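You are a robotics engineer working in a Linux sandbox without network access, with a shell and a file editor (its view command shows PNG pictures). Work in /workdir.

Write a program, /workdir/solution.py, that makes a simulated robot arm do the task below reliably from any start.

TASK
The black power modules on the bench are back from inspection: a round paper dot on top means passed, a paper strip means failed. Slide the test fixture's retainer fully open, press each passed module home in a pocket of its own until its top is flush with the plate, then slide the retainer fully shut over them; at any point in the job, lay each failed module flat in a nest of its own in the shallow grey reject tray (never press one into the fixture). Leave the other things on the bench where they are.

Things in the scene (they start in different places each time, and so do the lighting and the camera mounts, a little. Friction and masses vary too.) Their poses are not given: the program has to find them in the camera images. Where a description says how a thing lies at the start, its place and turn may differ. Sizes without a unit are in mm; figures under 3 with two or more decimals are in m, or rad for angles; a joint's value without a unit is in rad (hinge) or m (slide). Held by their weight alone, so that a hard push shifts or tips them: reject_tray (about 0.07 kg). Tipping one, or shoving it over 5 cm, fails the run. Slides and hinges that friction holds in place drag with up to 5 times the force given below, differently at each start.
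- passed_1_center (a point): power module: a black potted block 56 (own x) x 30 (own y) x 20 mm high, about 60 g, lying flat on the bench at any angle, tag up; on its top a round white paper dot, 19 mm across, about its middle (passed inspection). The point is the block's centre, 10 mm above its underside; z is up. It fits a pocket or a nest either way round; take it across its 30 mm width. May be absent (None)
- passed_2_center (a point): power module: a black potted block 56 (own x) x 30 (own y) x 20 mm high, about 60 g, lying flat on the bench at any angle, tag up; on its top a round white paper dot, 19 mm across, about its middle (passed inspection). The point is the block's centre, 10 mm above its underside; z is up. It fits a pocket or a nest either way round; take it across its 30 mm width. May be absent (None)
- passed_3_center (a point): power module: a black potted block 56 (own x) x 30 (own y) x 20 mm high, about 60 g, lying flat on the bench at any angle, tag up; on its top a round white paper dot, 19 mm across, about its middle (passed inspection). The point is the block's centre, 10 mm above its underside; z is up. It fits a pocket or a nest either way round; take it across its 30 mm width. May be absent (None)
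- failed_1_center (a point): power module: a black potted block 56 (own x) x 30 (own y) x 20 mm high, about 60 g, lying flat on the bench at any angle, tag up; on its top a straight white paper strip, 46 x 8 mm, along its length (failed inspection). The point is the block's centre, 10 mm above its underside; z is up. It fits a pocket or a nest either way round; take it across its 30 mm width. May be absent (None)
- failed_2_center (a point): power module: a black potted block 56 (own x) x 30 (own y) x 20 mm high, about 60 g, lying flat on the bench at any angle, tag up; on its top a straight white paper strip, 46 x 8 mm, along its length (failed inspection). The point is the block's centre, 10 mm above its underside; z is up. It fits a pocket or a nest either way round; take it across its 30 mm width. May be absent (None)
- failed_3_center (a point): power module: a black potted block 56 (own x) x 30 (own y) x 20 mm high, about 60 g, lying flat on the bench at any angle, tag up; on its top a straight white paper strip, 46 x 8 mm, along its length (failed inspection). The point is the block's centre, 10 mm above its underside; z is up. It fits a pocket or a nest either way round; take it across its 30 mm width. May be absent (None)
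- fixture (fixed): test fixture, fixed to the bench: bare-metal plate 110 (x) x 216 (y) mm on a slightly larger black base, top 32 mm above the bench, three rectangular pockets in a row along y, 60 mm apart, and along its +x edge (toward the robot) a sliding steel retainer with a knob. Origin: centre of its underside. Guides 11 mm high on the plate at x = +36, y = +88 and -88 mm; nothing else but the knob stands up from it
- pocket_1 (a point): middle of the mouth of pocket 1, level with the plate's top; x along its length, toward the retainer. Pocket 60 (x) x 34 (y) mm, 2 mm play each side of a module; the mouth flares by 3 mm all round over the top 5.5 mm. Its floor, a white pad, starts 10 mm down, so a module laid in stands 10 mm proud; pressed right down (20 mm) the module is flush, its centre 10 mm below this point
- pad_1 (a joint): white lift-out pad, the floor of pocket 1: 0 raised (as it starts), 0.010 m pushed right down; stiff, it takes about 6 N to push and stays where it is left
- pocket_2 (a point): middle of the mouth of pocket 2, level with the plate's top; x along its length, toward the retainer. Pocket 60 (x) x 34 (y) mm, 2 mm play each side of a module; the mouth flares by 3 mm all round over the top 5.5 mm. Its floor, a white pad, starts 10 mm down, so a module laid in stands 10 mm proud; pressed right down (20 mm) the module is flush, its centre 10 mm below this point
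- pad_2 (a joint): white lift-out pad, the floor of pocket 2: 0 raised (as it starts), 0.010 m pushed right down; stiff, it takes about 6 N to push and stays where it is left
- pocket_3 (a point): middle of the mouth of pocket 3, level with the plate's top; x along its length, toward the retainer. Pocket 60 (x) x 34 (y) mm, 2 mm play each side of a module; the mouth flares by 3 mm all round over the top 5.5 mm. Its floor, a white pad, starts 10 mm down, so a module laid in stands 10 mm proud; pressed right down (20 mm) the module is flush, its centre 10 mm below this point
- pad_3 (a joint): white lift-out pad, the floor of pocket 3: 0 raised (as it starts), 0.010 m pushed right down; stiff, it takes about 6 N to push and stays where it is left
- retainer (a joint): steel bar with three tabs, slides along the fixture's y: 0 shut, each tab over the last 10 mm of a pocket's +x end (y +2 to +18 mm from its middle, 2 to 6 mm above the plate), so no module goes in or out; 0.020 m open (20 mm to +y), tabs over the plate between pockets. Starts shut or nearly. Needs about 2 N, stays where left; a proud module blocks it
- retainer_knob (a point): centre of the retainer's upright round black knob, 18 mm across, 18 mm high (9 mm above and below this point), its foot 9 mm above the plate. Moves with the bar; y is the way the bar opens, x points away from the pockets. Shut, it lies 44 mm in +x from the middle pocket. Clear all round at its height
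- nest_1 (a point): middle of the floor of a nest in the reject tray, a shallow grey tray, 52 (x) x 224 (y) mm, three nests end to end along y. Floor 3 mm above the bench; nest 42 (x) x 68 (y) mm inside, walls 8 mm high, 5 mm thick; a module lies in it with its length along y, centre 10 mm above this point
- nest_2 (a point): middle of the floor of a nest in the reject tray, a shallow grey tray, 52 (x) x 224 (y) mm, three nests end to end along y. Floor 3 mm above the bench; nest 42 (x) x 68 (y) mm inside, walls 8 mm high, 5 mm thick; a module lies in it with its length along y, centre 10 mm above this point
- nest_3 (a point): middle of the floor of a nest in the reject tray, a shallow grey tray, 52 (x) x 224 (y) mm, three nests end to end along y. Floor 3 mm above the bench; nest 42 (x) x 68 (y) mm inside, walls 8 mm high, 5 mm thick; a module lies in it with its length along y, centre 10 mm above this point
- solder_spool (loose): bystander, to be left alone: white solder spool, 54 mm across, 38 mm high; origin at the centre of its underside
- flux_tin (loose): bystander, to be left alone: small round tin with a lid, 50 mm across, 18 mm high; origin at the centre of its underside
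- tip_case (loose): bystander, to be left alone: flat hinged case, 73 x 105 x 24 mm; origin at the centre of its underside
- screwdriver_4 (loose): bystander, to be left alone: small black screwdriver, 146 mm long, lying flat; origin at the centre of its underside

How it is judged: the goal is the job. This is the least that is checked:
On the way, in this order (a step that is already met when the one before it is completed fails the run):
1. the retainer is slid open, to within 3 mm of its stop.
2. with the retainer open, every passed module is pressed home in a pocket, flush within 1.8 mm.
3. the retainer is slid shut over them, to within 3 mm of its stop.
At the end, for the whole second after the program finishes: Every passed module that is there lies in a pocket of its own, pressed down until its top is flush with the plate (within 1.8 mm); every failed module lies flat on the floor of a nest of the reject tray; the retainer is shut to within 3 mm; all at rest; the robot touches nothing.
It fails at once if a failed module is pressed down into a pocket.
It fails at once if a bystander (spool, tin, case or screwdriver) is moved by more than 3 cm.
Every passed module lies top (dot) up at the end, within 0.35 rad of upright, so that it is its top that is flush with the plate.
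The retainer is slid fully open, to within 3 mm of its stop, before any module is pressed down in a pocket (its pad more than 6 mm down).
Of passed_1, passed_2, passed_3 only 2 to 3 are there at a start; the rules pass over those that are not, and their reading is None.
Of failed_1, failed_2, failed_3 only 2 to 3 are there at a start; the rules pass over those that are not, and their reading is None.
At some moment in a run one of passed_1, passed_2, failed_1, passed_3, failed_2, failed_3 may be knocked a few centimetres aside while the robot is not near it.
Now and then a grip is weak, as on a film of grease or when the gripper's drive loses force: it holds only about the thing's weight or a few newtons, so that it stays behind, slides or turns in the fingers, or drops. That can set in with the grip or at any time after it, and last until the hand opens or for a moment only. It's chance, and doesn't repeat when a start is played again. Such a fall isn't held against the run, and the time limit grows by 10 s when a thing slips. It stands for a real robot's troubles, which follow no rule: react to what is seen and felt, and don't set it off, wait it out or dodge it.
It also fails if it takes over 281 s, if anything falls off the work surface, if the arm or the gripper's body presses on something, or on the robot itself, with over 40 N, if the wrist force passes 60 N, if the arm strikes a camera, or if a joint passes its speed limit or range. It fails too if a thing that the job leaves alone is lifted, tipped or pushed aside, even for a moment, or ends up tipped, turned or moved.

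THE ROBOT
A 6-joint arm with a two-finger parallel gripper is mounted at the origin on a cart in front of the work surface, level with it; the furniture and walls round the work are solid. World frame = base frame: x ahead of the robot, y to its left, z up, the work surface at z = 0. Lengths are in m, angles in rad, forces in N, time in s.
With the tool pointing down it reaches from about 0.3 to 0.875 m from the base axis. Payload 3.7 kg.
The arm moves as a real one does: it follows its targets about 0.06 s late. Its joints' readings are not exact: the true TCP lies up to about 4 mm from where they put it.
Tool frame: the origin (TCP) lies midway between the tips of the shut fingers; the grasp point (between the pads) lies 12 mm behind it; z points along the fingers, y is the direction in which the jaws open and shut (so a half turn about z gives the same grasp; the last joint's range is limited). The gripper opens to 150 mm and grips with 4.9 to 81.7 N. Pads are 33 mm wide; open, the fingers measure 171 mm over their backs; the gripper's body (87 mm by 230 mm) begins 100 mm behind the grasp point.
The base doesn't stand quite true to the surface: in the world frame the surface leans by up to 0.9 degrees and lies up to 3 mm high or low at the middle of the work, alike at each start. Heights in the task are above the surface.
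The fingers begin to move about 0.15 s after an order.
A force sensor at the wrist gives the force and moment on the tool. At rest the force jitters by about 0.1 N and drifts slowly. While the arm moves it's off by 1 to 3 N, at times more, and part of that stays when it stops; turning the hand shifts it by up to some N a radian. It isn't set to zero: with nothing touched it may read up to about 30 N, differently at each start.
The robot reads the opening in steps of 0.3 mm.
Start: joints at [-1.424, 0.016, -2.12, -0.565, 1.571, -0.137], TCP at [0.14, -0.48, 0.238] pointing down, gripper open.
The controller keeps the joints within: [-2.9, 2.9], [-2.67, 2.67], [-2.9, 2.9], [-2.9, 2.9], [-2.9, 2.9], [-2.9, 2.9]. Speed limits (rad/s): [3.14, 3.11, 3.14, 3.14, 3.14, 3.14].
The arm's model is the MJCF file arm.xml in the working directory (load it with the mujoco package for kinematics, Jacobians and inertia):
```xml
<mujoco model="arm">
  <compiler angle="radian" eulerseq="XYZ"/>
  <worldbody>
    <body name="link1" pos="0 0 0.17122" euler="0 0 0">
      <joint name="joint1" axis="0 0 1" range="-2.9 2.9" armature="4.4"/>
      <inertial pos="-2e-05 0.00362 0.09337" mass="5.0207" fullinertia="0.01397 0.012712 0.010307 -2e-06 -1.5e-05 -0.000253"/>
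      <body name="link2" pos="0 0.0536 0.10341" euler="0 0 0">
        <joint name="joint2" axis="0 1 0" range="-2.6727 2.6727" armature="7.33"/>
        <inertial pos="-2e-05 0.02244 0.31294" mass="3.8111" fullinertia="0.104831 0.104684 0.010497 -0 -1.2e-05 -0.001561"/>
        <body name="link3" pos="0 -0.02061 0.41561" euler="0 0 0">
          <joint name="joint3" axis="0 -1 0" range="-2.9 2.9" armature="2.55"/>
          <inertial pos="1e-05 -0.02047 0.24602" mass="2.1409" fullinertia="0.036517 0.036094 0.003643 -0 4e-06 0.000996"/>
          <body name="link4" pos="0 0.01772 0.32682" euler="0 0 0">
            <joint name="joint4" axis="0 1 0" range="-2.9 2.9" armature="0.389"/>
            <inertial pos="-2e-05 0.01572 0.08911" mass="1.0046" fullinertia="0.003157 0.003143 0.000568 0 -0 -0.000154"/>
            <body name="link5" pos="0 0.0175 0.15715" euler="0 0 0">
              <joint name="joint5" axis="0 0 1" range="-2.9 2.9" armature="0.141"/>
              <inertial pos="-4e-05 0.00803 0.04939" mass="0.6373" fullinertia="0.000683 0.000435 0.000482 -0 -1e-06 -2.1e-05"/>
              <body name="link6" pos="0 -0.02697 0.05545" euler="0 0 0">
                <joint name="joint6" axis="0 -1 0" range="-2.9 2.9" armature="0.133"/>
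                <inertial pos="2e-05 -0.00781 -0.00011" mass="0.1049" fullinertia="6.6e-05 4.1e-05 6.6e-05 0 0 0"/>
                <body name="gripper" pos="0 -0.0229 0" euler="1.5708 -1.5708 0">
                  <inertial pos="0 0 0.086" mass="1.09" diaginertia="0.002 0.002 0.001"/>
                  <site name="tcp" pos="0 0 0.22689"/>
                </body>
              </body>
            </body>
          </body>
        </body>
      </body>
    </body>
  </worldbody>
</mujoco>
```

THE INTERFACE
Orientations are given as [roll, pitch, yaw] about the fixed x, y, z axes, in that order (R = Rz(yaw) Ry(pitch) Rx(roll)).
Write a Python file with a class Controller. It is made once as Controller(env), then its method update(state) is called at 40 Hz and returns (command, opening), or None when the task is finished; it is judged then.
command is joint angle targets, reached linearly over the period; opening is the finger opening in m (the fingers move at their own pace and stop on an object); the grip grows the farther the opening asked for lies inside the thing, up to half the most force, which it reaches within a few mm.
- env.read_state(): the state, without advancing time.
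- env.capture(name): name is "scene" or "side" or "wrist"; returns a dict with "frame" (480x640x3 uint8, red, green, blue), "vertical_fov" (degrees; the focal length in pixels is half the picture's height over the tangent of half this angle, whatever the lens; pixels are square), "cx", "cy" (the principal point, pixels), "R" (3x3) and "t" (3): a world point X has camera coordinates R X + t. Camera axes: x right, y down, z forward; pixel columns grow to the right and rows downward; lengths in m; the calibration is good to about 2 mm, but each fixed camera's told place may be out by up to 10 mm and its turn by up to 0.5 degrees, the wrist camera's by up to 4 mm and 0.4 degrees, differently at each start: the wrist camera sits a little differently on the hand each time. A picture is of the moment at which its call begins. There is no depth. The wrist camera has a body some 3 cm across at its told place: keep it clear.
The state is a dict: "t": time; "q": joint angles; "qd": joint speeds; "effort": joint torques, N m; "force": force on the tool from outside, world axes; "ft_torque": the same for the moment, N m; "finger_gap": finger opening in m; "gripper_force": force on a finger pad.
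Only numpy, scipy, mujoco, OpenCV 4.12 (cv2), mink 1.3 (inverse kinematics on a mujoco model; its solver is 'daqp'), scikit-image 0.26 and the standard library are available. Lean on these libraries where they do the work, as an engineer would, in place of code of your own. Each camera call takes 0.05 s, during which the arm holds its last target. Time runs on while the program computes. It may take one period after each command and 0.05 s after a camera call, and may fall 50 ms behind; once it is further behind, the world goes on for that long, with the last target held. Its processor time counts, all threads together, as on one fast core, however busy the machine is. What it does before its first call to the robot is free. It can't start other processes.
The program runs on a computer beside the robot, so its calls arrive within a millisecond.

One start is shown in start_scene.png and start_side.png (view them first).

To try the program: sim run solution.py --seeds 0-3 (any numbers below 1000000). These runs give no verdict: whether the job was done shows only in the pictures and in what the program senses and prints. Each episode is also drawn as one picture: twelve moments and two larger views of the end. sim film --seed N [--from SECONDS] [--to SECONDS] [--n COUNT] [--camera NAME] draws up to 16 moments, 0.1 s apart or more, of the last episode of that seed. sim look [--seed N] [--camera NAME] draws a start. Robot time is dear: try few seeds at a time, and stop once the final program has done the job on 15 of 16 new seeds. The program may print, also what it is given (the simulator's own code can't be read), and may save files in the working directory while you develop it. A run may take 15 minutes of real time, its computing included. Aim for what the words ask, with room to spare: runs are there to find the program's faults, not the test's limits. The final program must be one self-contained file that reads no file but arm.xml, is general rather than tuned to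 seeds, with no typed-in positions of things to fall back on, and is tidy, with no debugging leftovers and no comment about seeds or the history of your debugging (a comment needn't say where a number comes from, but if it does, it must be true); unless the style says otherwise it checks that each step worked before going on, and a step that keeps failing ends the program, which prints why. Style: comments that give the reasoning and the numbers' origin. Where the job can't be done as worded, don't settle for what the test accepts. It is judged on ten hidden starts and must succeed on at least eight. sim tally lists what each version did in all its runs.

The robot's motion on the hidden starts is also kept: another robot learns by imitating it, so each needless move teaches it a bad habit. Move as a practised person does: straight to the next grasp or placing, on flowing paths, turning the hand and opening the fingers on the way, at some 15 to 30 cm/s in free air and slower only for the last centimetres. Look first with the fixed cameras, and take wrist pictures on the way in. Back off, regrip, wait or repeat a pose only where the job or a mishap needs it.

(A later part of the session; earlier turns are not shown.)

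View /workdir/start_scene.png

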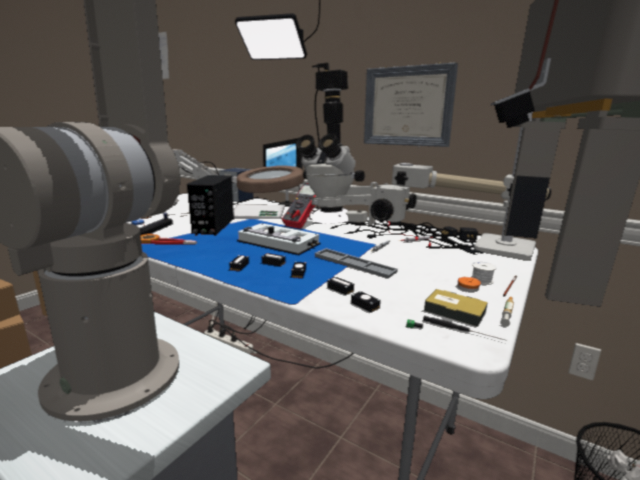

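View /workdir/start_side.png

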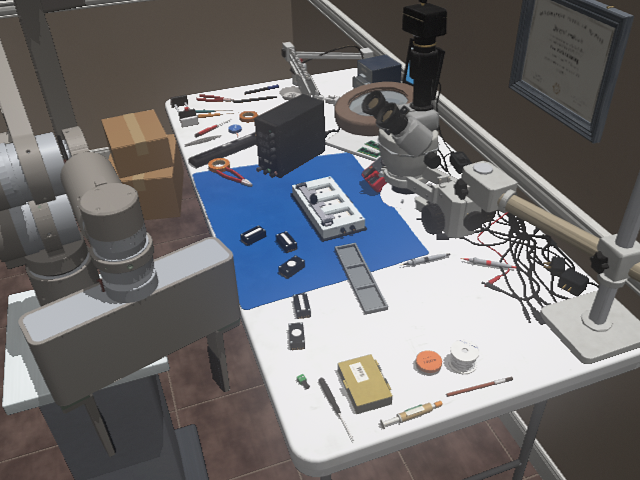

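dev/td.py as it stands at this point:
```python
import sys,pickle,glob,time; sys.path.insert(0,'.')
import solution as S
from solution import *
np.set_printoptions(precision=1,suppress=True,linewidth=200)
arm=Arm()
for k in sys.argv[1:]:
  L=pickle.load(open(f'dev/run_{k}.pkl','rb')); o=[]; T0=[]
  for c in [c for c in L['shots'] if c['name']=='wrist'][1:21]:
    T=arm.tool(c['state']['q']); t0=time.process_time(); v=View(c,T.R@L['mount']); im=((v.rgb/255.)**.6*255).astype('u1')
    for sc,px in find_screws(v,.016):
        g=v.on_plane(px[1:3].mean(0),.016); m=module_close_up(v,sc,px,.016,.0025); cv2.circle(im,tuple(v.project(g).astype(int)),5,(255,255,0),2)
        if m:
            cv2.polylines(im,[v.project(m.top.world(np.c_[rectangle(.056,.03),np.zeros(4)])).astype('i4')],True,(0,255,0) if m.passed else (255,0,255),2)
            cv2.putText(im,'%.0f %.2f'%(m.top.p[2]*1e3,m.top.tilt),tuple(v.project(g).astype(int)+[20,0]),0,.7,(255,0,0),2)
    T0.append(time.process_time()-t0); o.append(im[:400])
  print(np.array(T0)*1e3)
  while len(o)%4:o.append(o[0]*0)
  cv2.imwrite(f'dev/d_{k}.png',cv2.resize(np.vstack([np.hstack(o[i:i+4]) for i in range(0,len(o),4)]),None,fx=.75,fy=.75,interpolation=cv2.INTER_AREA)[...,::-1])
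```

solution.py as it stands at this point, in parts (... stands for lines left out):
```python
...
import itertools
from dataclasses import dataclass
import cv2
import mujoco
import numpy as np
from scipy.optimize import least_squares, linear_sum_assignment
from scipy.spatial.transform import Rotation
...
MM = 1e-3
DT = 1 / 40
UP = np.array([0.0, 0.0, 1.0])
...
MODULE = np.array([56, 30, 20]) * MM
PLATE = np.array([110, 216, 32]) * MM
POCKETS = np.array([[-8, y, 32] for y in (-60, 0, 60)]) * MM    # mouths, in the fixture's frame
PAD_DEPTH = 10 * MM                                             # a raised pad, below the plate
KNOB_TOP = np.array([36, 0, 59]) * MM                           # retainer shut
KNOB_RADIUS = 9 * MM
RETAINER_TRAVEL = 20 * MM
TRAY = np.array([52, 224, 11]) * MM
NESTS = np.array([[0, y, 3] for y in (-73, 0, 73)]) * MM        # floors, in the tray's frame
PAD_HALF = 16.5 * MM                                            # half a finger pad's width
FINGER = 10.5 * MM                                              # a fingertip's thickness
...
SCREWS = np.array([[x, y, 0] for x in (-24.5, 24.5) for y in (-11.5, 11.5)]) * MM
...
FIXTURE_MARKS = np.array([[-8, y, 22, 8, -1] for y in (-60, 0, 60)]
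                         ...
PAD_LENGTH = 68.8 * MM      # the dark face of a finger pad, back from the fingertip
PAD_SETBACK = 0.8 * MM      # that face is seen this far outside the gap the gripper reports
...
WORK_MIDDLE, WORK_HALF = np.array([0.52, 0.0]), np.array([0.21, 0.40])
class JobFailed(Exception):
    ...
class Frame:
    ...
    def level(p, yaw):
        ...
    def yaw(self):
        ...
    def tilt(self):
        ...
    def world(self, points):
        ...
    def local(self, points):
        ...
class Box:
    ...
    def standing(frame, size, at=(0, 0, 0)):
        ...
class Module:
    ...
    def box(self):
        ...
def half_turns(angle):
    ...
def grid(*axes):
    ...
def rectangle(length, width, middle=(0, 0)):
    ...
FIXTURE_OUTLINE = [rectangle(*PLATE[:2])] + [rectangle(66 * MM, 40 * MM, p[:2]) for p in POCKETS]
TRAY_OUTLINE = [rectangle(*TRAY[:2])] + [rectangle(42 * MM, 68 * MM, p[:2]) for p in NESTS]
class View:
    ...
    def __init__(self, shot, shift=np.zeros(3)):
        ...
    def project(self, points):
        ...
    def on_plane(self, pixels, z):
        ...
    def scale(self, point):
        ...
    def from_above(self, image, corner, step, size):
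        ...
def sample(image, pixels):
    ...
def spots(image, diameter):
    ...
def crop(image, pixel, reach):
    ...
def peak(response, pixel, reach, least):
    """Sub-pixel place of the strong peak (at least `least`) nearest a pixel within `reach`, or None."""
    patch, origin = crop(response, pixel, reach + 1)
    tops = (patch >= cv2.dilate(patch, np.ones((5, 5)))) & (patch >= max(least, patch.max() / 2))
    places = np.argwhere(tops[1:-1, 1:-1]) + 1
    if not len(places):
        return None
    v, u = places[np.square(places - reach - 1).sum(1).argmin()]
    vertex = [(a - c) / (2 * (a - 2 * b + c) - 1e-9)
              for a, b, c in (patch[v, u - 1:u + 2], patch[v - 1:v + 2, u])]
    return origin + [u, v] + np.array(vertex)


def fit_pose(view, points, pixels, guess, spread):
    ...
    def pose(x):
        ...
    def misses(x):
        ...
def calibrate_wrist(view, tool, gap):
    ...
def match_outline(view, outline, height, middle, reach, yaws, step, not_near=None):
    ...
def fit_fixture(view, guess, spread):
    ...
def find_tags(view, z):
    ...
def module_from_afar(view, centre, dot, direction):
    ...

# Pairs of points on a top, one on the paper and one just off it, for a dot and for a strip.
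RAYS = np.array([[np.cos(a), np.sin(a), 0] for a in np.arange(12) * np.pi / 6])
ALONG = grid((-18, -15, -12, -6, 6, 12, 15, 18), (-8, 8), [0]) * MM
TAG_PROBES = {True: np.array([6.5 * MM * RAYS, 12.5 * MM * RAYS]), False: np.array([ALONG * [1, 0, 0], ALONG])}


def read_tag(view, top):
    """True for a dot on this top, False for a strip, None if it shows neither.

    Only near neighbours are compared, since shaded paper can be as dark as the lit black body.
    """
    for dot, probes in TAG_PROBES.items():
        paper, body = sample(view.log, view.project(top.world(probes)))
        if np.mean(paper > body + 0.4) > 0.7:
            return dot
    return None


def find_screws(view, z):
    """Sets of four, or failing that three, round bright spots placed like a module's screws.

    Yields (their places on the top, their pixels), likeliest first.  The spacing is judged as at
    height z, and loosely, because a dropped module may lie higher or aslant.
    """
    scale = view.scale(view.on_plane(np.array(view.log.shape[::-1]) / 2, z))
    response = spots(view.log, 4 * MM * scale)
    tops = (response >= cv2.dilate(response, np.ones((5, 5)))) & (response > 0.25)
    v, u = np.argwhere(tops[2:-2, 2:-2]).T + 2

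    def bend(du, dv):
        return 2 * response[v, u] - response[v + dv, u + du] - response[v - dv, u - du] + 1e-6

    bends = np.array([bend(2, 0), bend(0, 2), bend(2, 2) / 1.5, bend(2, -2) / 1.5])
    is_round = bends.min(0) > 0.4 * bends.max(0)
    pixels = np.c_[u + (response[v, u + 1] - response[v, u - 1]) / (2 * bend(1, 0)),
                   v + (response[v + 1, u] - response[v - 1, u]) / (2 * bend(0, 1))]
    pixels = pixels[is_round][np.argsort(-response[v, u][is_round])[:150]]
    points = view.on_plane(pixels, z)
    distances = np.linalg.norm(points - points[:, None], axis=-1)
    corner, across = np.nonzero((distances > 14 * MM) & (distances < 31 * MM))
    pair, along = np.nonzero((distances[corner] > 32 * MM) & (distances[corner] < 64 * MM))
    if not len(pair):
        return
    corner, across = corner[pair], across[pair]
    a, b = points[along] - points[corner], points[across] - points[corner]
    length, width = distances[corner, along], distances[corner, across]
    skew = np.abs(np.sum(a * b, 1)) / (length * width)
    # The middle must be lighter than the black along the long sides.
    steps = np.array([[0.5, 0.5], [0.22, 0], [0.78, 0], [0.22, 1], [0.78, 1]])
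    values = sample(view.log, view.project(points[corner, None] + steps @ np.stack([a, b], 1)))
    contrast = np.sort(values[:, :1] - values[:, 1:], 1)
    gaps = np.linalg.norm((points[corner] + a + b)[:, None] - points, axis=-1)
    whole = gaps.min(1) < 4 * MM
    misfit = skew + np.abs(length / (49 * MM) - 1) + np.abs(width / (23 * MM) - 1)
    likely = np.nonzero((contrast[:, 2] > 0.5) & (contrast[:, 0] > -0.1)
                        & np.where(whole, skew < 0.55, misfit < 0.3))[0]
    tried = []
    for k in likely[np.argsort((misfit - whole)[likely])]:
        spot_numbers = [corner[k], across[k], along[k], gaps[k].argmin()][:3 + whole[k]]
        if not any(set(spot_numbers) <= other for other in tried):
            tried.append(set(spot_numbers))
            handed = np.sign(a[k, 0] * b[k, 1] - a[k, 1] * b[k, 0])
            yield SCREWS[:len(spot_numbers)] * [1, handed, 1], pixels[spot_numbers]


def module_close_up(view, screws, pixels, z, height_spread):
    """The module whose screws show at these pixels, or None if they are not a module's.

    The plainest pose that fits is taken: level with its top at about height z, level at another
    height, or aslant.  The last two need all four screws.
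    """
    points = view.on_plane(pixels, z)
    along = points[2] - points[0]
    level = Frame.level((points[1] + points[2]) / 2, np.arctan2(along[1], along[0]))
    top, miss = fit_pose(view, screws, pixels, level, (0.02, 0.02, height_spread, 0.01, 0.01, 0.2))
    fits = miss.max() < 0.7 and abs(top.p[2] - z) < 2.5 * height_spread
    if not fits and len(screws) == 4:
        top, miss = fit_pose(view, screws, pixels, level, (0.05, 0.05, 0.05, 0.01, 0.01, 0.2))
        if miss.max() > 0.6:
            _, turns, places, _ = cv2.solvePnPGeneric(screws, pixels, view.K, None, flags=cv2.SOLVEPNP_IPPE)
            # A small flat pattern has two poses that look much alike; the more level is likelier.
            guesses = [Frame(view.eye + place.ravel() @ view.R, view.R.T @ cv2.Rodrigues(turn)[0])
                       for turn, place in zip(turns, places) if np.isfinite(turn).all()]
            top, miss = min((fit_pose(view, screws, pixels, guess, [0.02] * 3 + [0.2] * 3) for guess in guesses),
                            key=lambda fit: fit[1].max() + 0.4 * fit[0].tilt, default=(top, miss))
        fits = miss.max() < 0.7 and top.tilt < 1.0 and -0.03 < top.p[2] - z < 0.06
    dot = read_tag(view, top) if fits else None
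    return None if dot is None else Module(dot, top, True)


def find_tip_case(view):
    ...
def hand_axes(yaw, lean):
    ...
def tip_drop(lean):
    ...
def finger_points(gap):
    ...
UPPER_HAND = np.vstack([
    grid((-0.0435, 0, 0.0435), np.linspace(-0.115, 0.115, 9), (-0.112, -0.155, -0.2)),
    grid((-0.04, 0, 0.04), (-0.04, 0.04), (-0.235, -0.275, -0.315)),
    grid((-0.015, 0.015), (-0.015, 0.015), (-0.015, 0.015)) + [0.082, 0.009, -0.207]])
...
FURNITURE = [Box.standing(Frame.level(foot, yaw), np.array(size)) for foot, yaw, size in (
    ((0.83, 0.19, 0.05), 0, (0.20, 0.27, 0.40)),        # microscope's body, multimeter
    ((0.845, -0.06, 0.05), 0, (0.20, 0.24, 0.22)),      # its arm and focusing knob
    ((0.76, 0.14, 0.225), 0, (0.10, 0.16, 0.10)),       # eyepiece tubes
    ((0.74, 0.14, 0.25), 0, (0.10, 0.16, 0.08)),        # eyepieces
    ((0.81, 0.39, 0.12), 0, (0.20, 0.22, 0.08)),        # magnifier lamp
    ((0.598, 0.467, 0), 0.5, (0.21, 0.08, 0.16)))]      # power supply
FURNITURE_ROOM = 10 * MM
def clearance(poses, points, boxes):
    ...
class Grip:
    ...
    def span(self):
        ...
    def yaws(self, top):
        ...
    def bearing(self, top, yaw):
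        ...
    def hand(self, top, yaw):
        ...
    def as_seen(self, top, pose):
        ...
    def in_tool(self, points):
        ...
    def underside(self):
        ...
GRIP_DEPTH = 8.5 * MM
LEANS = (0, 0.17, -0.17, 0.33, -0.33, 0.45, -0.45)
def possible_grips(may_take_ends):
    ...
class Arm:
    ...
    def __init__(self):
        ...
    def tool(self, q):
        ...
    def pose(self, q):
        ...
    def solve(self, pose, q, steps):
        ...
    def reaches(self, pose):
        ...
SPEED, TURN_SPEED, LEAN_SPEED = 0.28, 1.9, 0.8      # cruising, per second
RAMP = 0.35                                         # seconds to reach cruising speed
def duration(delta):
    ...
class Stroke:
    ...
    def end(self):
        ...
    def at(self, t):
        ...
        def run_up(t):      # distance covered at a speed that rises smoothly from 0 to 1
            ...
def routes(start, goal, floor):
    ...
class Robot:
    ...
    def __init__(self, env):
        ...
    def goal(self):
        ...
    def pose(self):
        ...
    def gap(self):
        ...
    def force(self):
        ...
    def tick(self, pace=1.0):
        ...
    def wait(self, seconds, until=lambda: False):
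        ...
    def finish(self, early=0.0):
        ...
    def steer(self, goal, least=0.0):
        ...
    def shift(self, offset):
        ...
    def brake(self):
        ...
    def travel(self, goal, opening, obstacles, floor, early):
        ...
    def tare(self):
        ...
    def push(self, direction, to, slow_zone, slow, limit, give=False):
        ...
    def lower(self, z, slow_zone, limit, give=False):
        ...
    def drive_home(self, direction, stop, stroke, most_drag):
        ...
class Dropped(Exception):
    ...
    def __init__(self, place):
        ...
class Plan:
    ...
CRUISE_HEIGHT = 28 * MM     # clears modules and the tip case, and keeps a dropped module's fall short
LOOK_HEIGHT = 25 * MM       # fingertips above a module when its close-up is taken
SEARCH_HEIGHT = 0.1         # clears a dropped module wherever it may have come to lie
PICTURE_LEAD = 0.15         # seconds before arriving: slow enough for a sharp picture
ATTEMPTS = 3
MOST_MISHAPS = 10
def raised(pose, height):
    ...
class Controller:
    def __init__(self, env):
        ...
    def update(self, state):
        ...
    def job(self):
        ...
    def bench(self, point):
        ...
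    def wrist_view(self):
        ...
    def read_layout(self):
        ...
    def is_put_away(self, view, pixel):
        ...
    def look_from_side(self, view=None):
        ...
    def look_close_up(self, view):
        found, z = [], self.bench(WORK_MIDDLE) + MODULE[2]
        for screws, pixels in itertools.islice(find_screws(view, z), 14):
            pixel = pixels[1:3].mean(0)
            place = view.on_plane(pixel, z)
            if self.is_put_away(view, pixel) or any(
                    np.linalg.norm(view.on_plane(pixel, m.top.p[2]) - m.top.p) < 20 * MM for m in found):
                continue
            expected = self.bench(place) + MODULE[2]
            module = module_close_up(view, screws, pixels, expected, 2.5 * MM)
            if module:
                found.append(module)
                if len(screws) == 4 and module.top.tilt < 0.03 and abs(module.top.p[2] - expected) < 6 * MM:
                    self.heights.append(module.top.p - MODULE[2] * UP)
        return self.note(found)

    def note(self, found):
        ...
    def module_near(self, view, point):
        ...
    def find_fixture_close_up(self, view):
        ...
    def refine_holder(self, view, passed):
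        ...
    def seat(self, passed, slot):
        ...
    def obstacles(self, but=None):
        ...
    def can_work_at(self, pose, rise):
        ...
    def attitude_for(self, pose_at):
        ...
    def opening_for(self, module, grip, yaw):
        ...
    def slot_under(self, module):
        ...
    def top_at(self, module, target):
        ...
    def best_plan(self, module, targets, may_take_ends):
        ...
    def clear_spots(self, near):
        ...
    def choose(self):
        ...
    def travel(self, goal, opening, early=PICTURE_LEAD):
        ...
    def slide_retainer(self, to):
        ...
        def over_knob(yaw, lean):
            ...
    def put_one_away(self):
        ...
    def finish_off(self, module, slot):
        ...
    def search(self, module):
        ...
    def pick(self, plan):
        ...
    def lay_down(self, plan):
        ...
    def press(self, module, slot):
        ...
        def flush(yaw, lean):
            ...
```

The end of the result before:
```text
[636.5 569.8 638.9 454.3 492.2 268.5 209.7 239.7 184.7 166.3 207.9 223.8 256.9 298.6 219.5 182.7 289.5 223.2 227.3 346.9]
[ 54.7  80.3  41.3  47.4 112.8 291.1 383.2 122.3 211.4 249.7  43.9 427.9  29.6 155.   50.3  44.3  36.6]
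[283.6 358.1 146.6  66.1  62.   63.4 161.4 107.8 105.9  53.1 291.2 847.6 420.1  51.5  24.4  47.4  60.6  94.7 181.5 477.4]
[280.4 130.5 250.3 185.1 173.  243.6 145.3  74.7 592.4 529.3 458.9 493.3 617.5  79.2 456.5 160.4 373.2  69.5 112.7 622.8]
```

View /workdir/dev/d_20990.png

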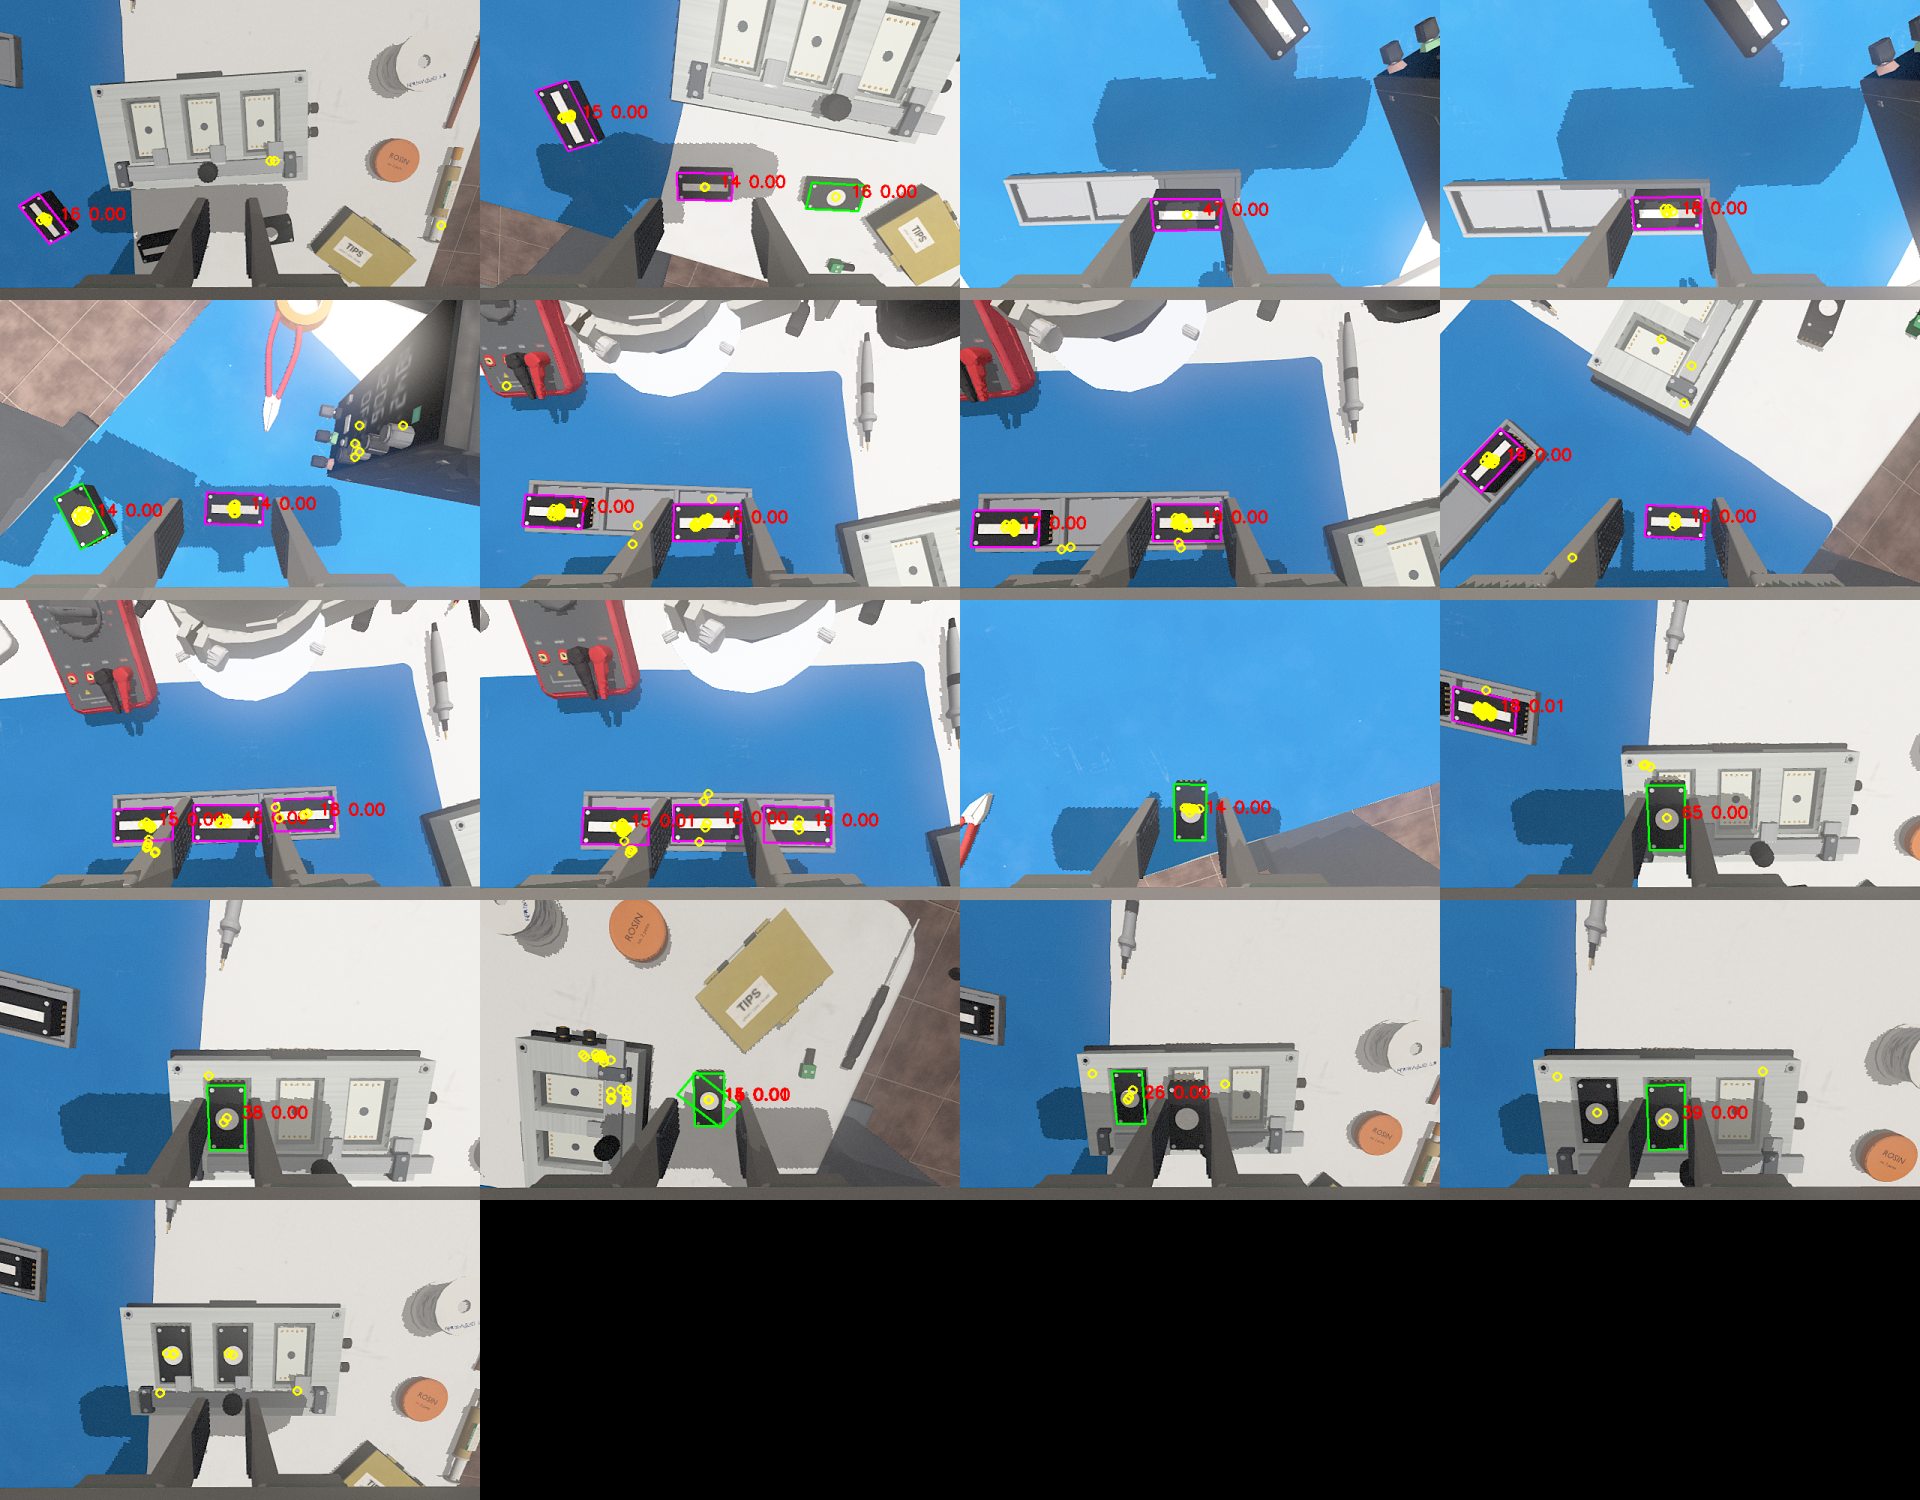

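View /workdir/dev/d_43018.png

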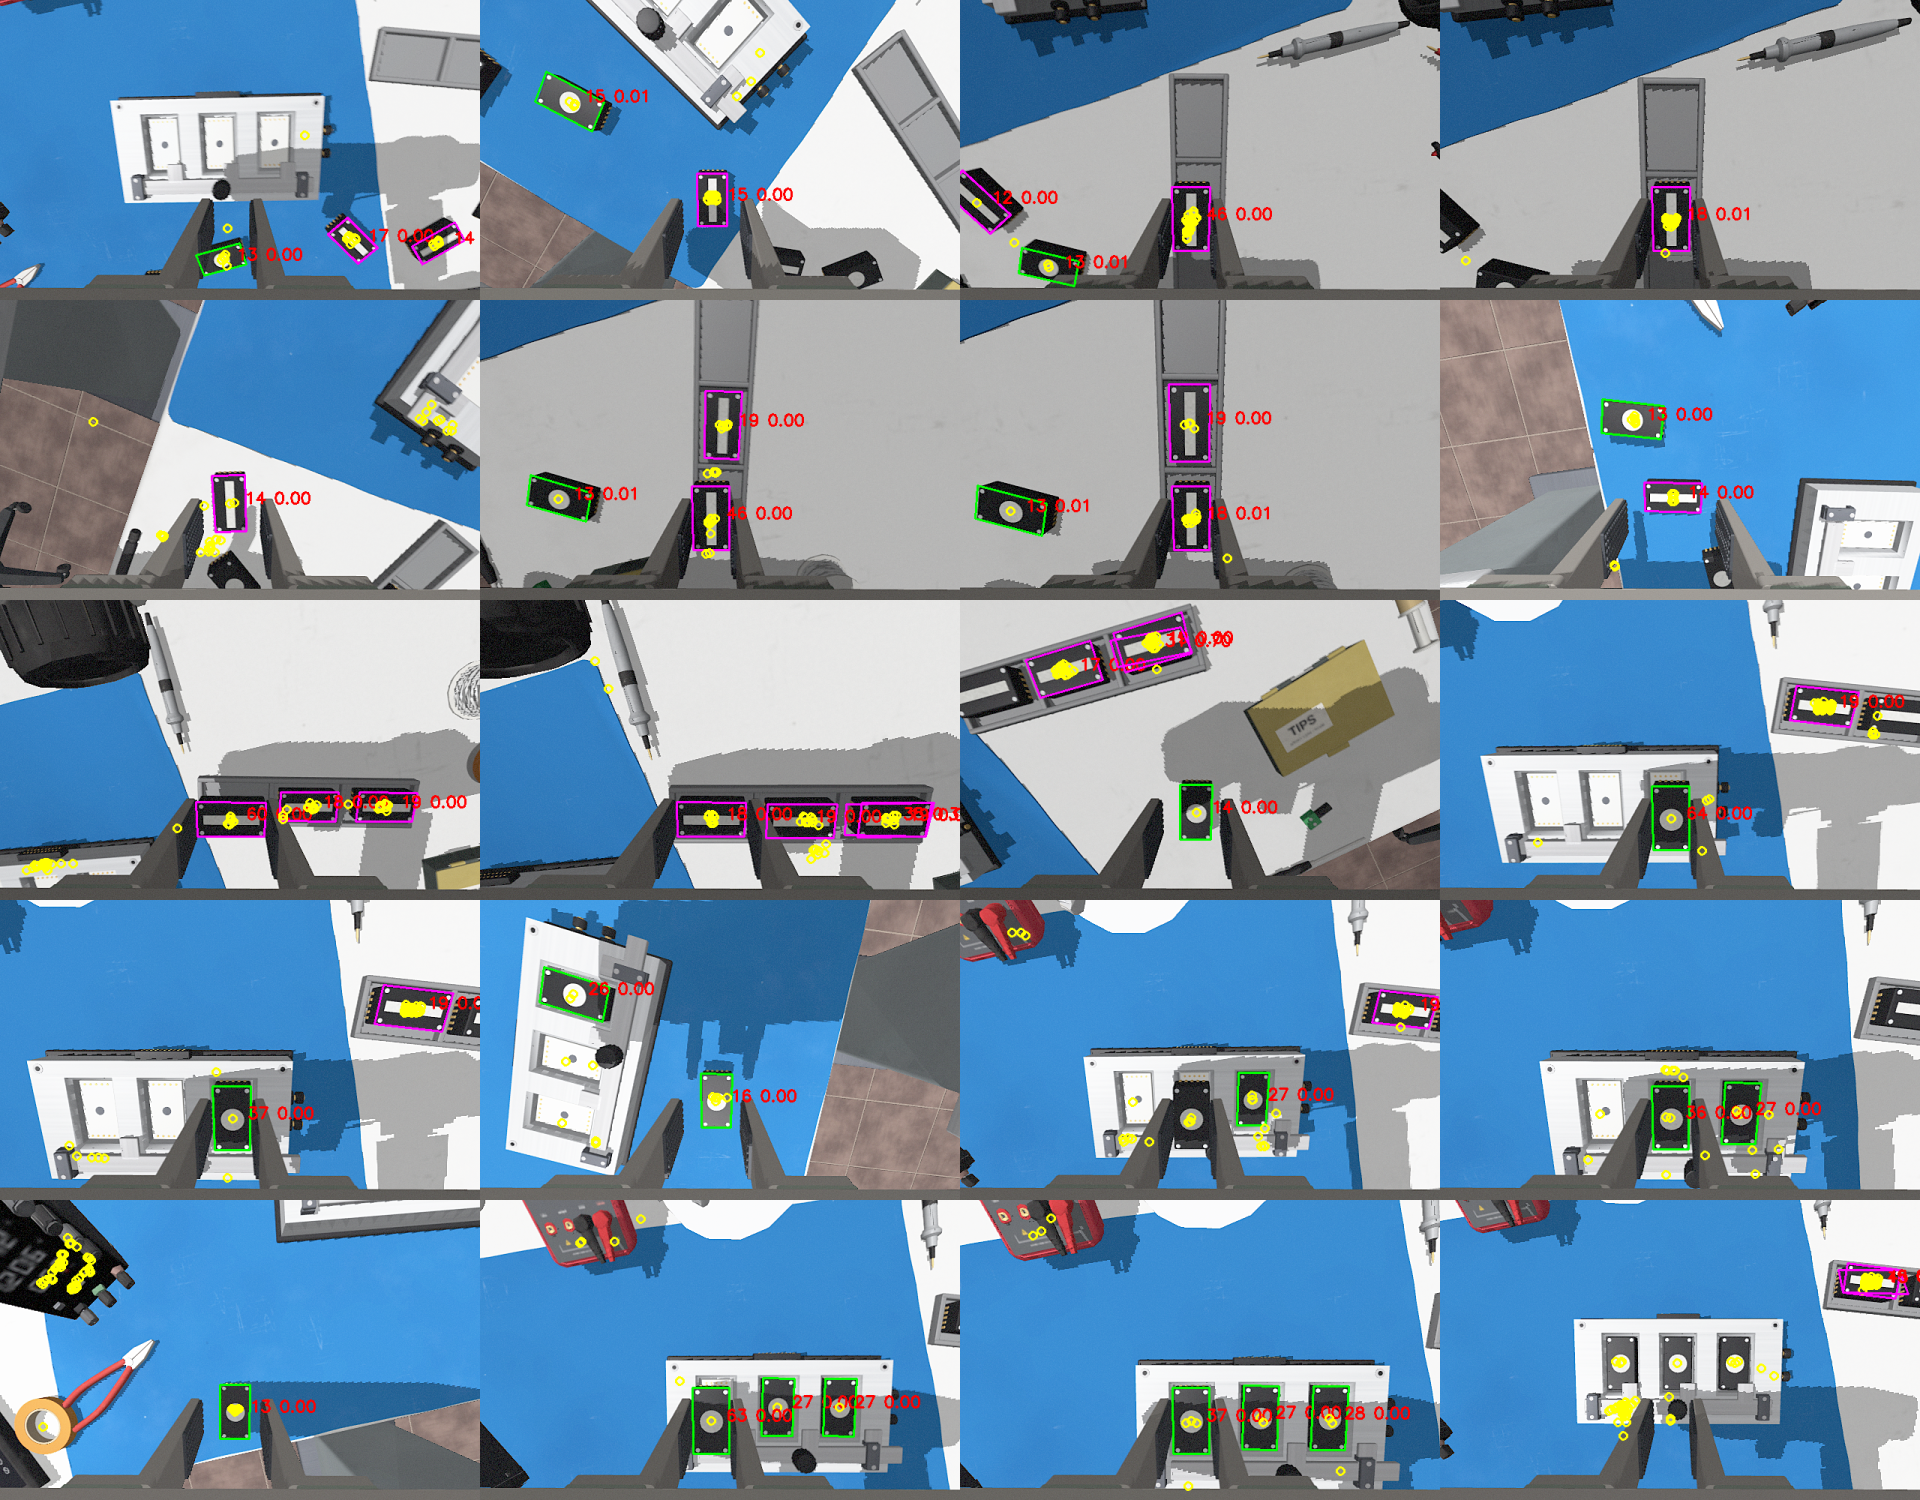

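```bash
cd /workdir; python - <<'E'
s=open('solution.py').read()
def rep(a,b):
    global s
    assert s.count(a)>=1,a
    s=s.replace(a,b)
i=s.index("    v, u = np.argwhere(tops[2:-2"); j=s.index("    points = view.on_plane(pixels, z)\n    distances")
s=s[:i]+'''    v, u = np.argwhere(tops[1:-1, 1:-1]).T + 1
    pixels = np.c_[u + vertex(response[v, u - 1], response[v, u], response[v, u + 1]),
                   v + vertex(response[v - 1, u], response[v, u], response[v + 1, u])]
    if not len(pixels):
        return
    # A screw is bright across its head and has black nearly all round it.
    head, ring = (np.sort(sample(view.log, pixels[:, None] + radius * scale * RAYS[:, :2]), 1)
                  for radius in (0.9 * MM, 3 * MM))
    strength = head[:, 5] - ring[:, 9]
    order = np.argsort(-strength)[:min(100, np.sum(strength > 0.45))]
    pixels, strength = pixels[order], np.minimum(strength[order], 1)
'''+s[j:]
rep('''    vertex = [(a - c) / (2 * (a - 2 * b + c) - 1e-9)
              for a, b, c in (patch[v, u - 1:u + 2], patch[v - 1:v + 2, u])]
    return origin + [u, v] + np.array(vertex)''','''    return origin + [u + vertex(*patch[v, u - 1:u + 2]), v + vertex(*patch[v - 1:v + 2, u])]''')
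rep('''def peak(''','''def vertex(before, at, after):
    """Offset of the top of the parabola through three neighbouring values."""
    return (before - after) / (2 * (before - 2 * at + after) - 1e-9)


def peak(''')
rep("np.argsort((misfit - whole)[likely])","np.argsort((misfit - whole - np.minimum(strength[along], strength[across]))[likely])")
rep('''        paper, body = sample(view.log, view.project(top.world(probes)))
        if np.mean(paper > body + 0.4) > 0.7:''','''        paper, body = sample(view.log, view.project(top.world(probes)))
        if np.mean(paper > body + 0.4) > 0.7 and np.mean(black < paper.max() - 0.5) > 0.85:''')
rep('''    for dot, probes in TAG_PROBES.items():
''','''    black = sample(view.log, view.project(top.world(ALWAYS_BLACK)))
    for dot, probes in TAG_PROBES.items():
''')
rep('''

def read_tag''','''ALWAYS_BLACK = grid((-20, -16, -12, 12, 16, 20), (-12, -8, 8, 12), [0]) * MM


def read_tag''')
rep("Only near neighbours are compared, since","The tag is told by near neighbours, since")
rep("itertools.islice(find_screws(view, z), 14)","itertools.islice(find_screws(view, z), 30)")
open('solution.py','w').write(s)
E
python dev/td.py 60934 20990 38608 43018
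```

View /workdir/dev/d_43018.png

```text
[77.  37.  31.6 33.3 32.7 37.1 32.  33.4 33.3 36.5 26.6 38.3 39.2 33.9 33.  31.1 30.7 37.4 30.9 33. ]
[19.3 21.9 25.1 47.4 23.  25.9 32.1 23.6 30.  44.3 30.3 29.8 69.3 21.4 24.5 26.5 26.1]
[71.5 42.1 54.3 65.1 39.2 43.  58.3 31.6 66.7 41.9 45.4 49.3 62.6 26.1 23.4 23.  44.9 41.9 41.  30.7]
[ 36.5  44.9  30.2  23.6  20.2  42.1  30.1  36.7  51.1  57.6  51.9  49.   53.7  48.2  64.7 100.8  32.2  62.5 197.6  43.8]
```

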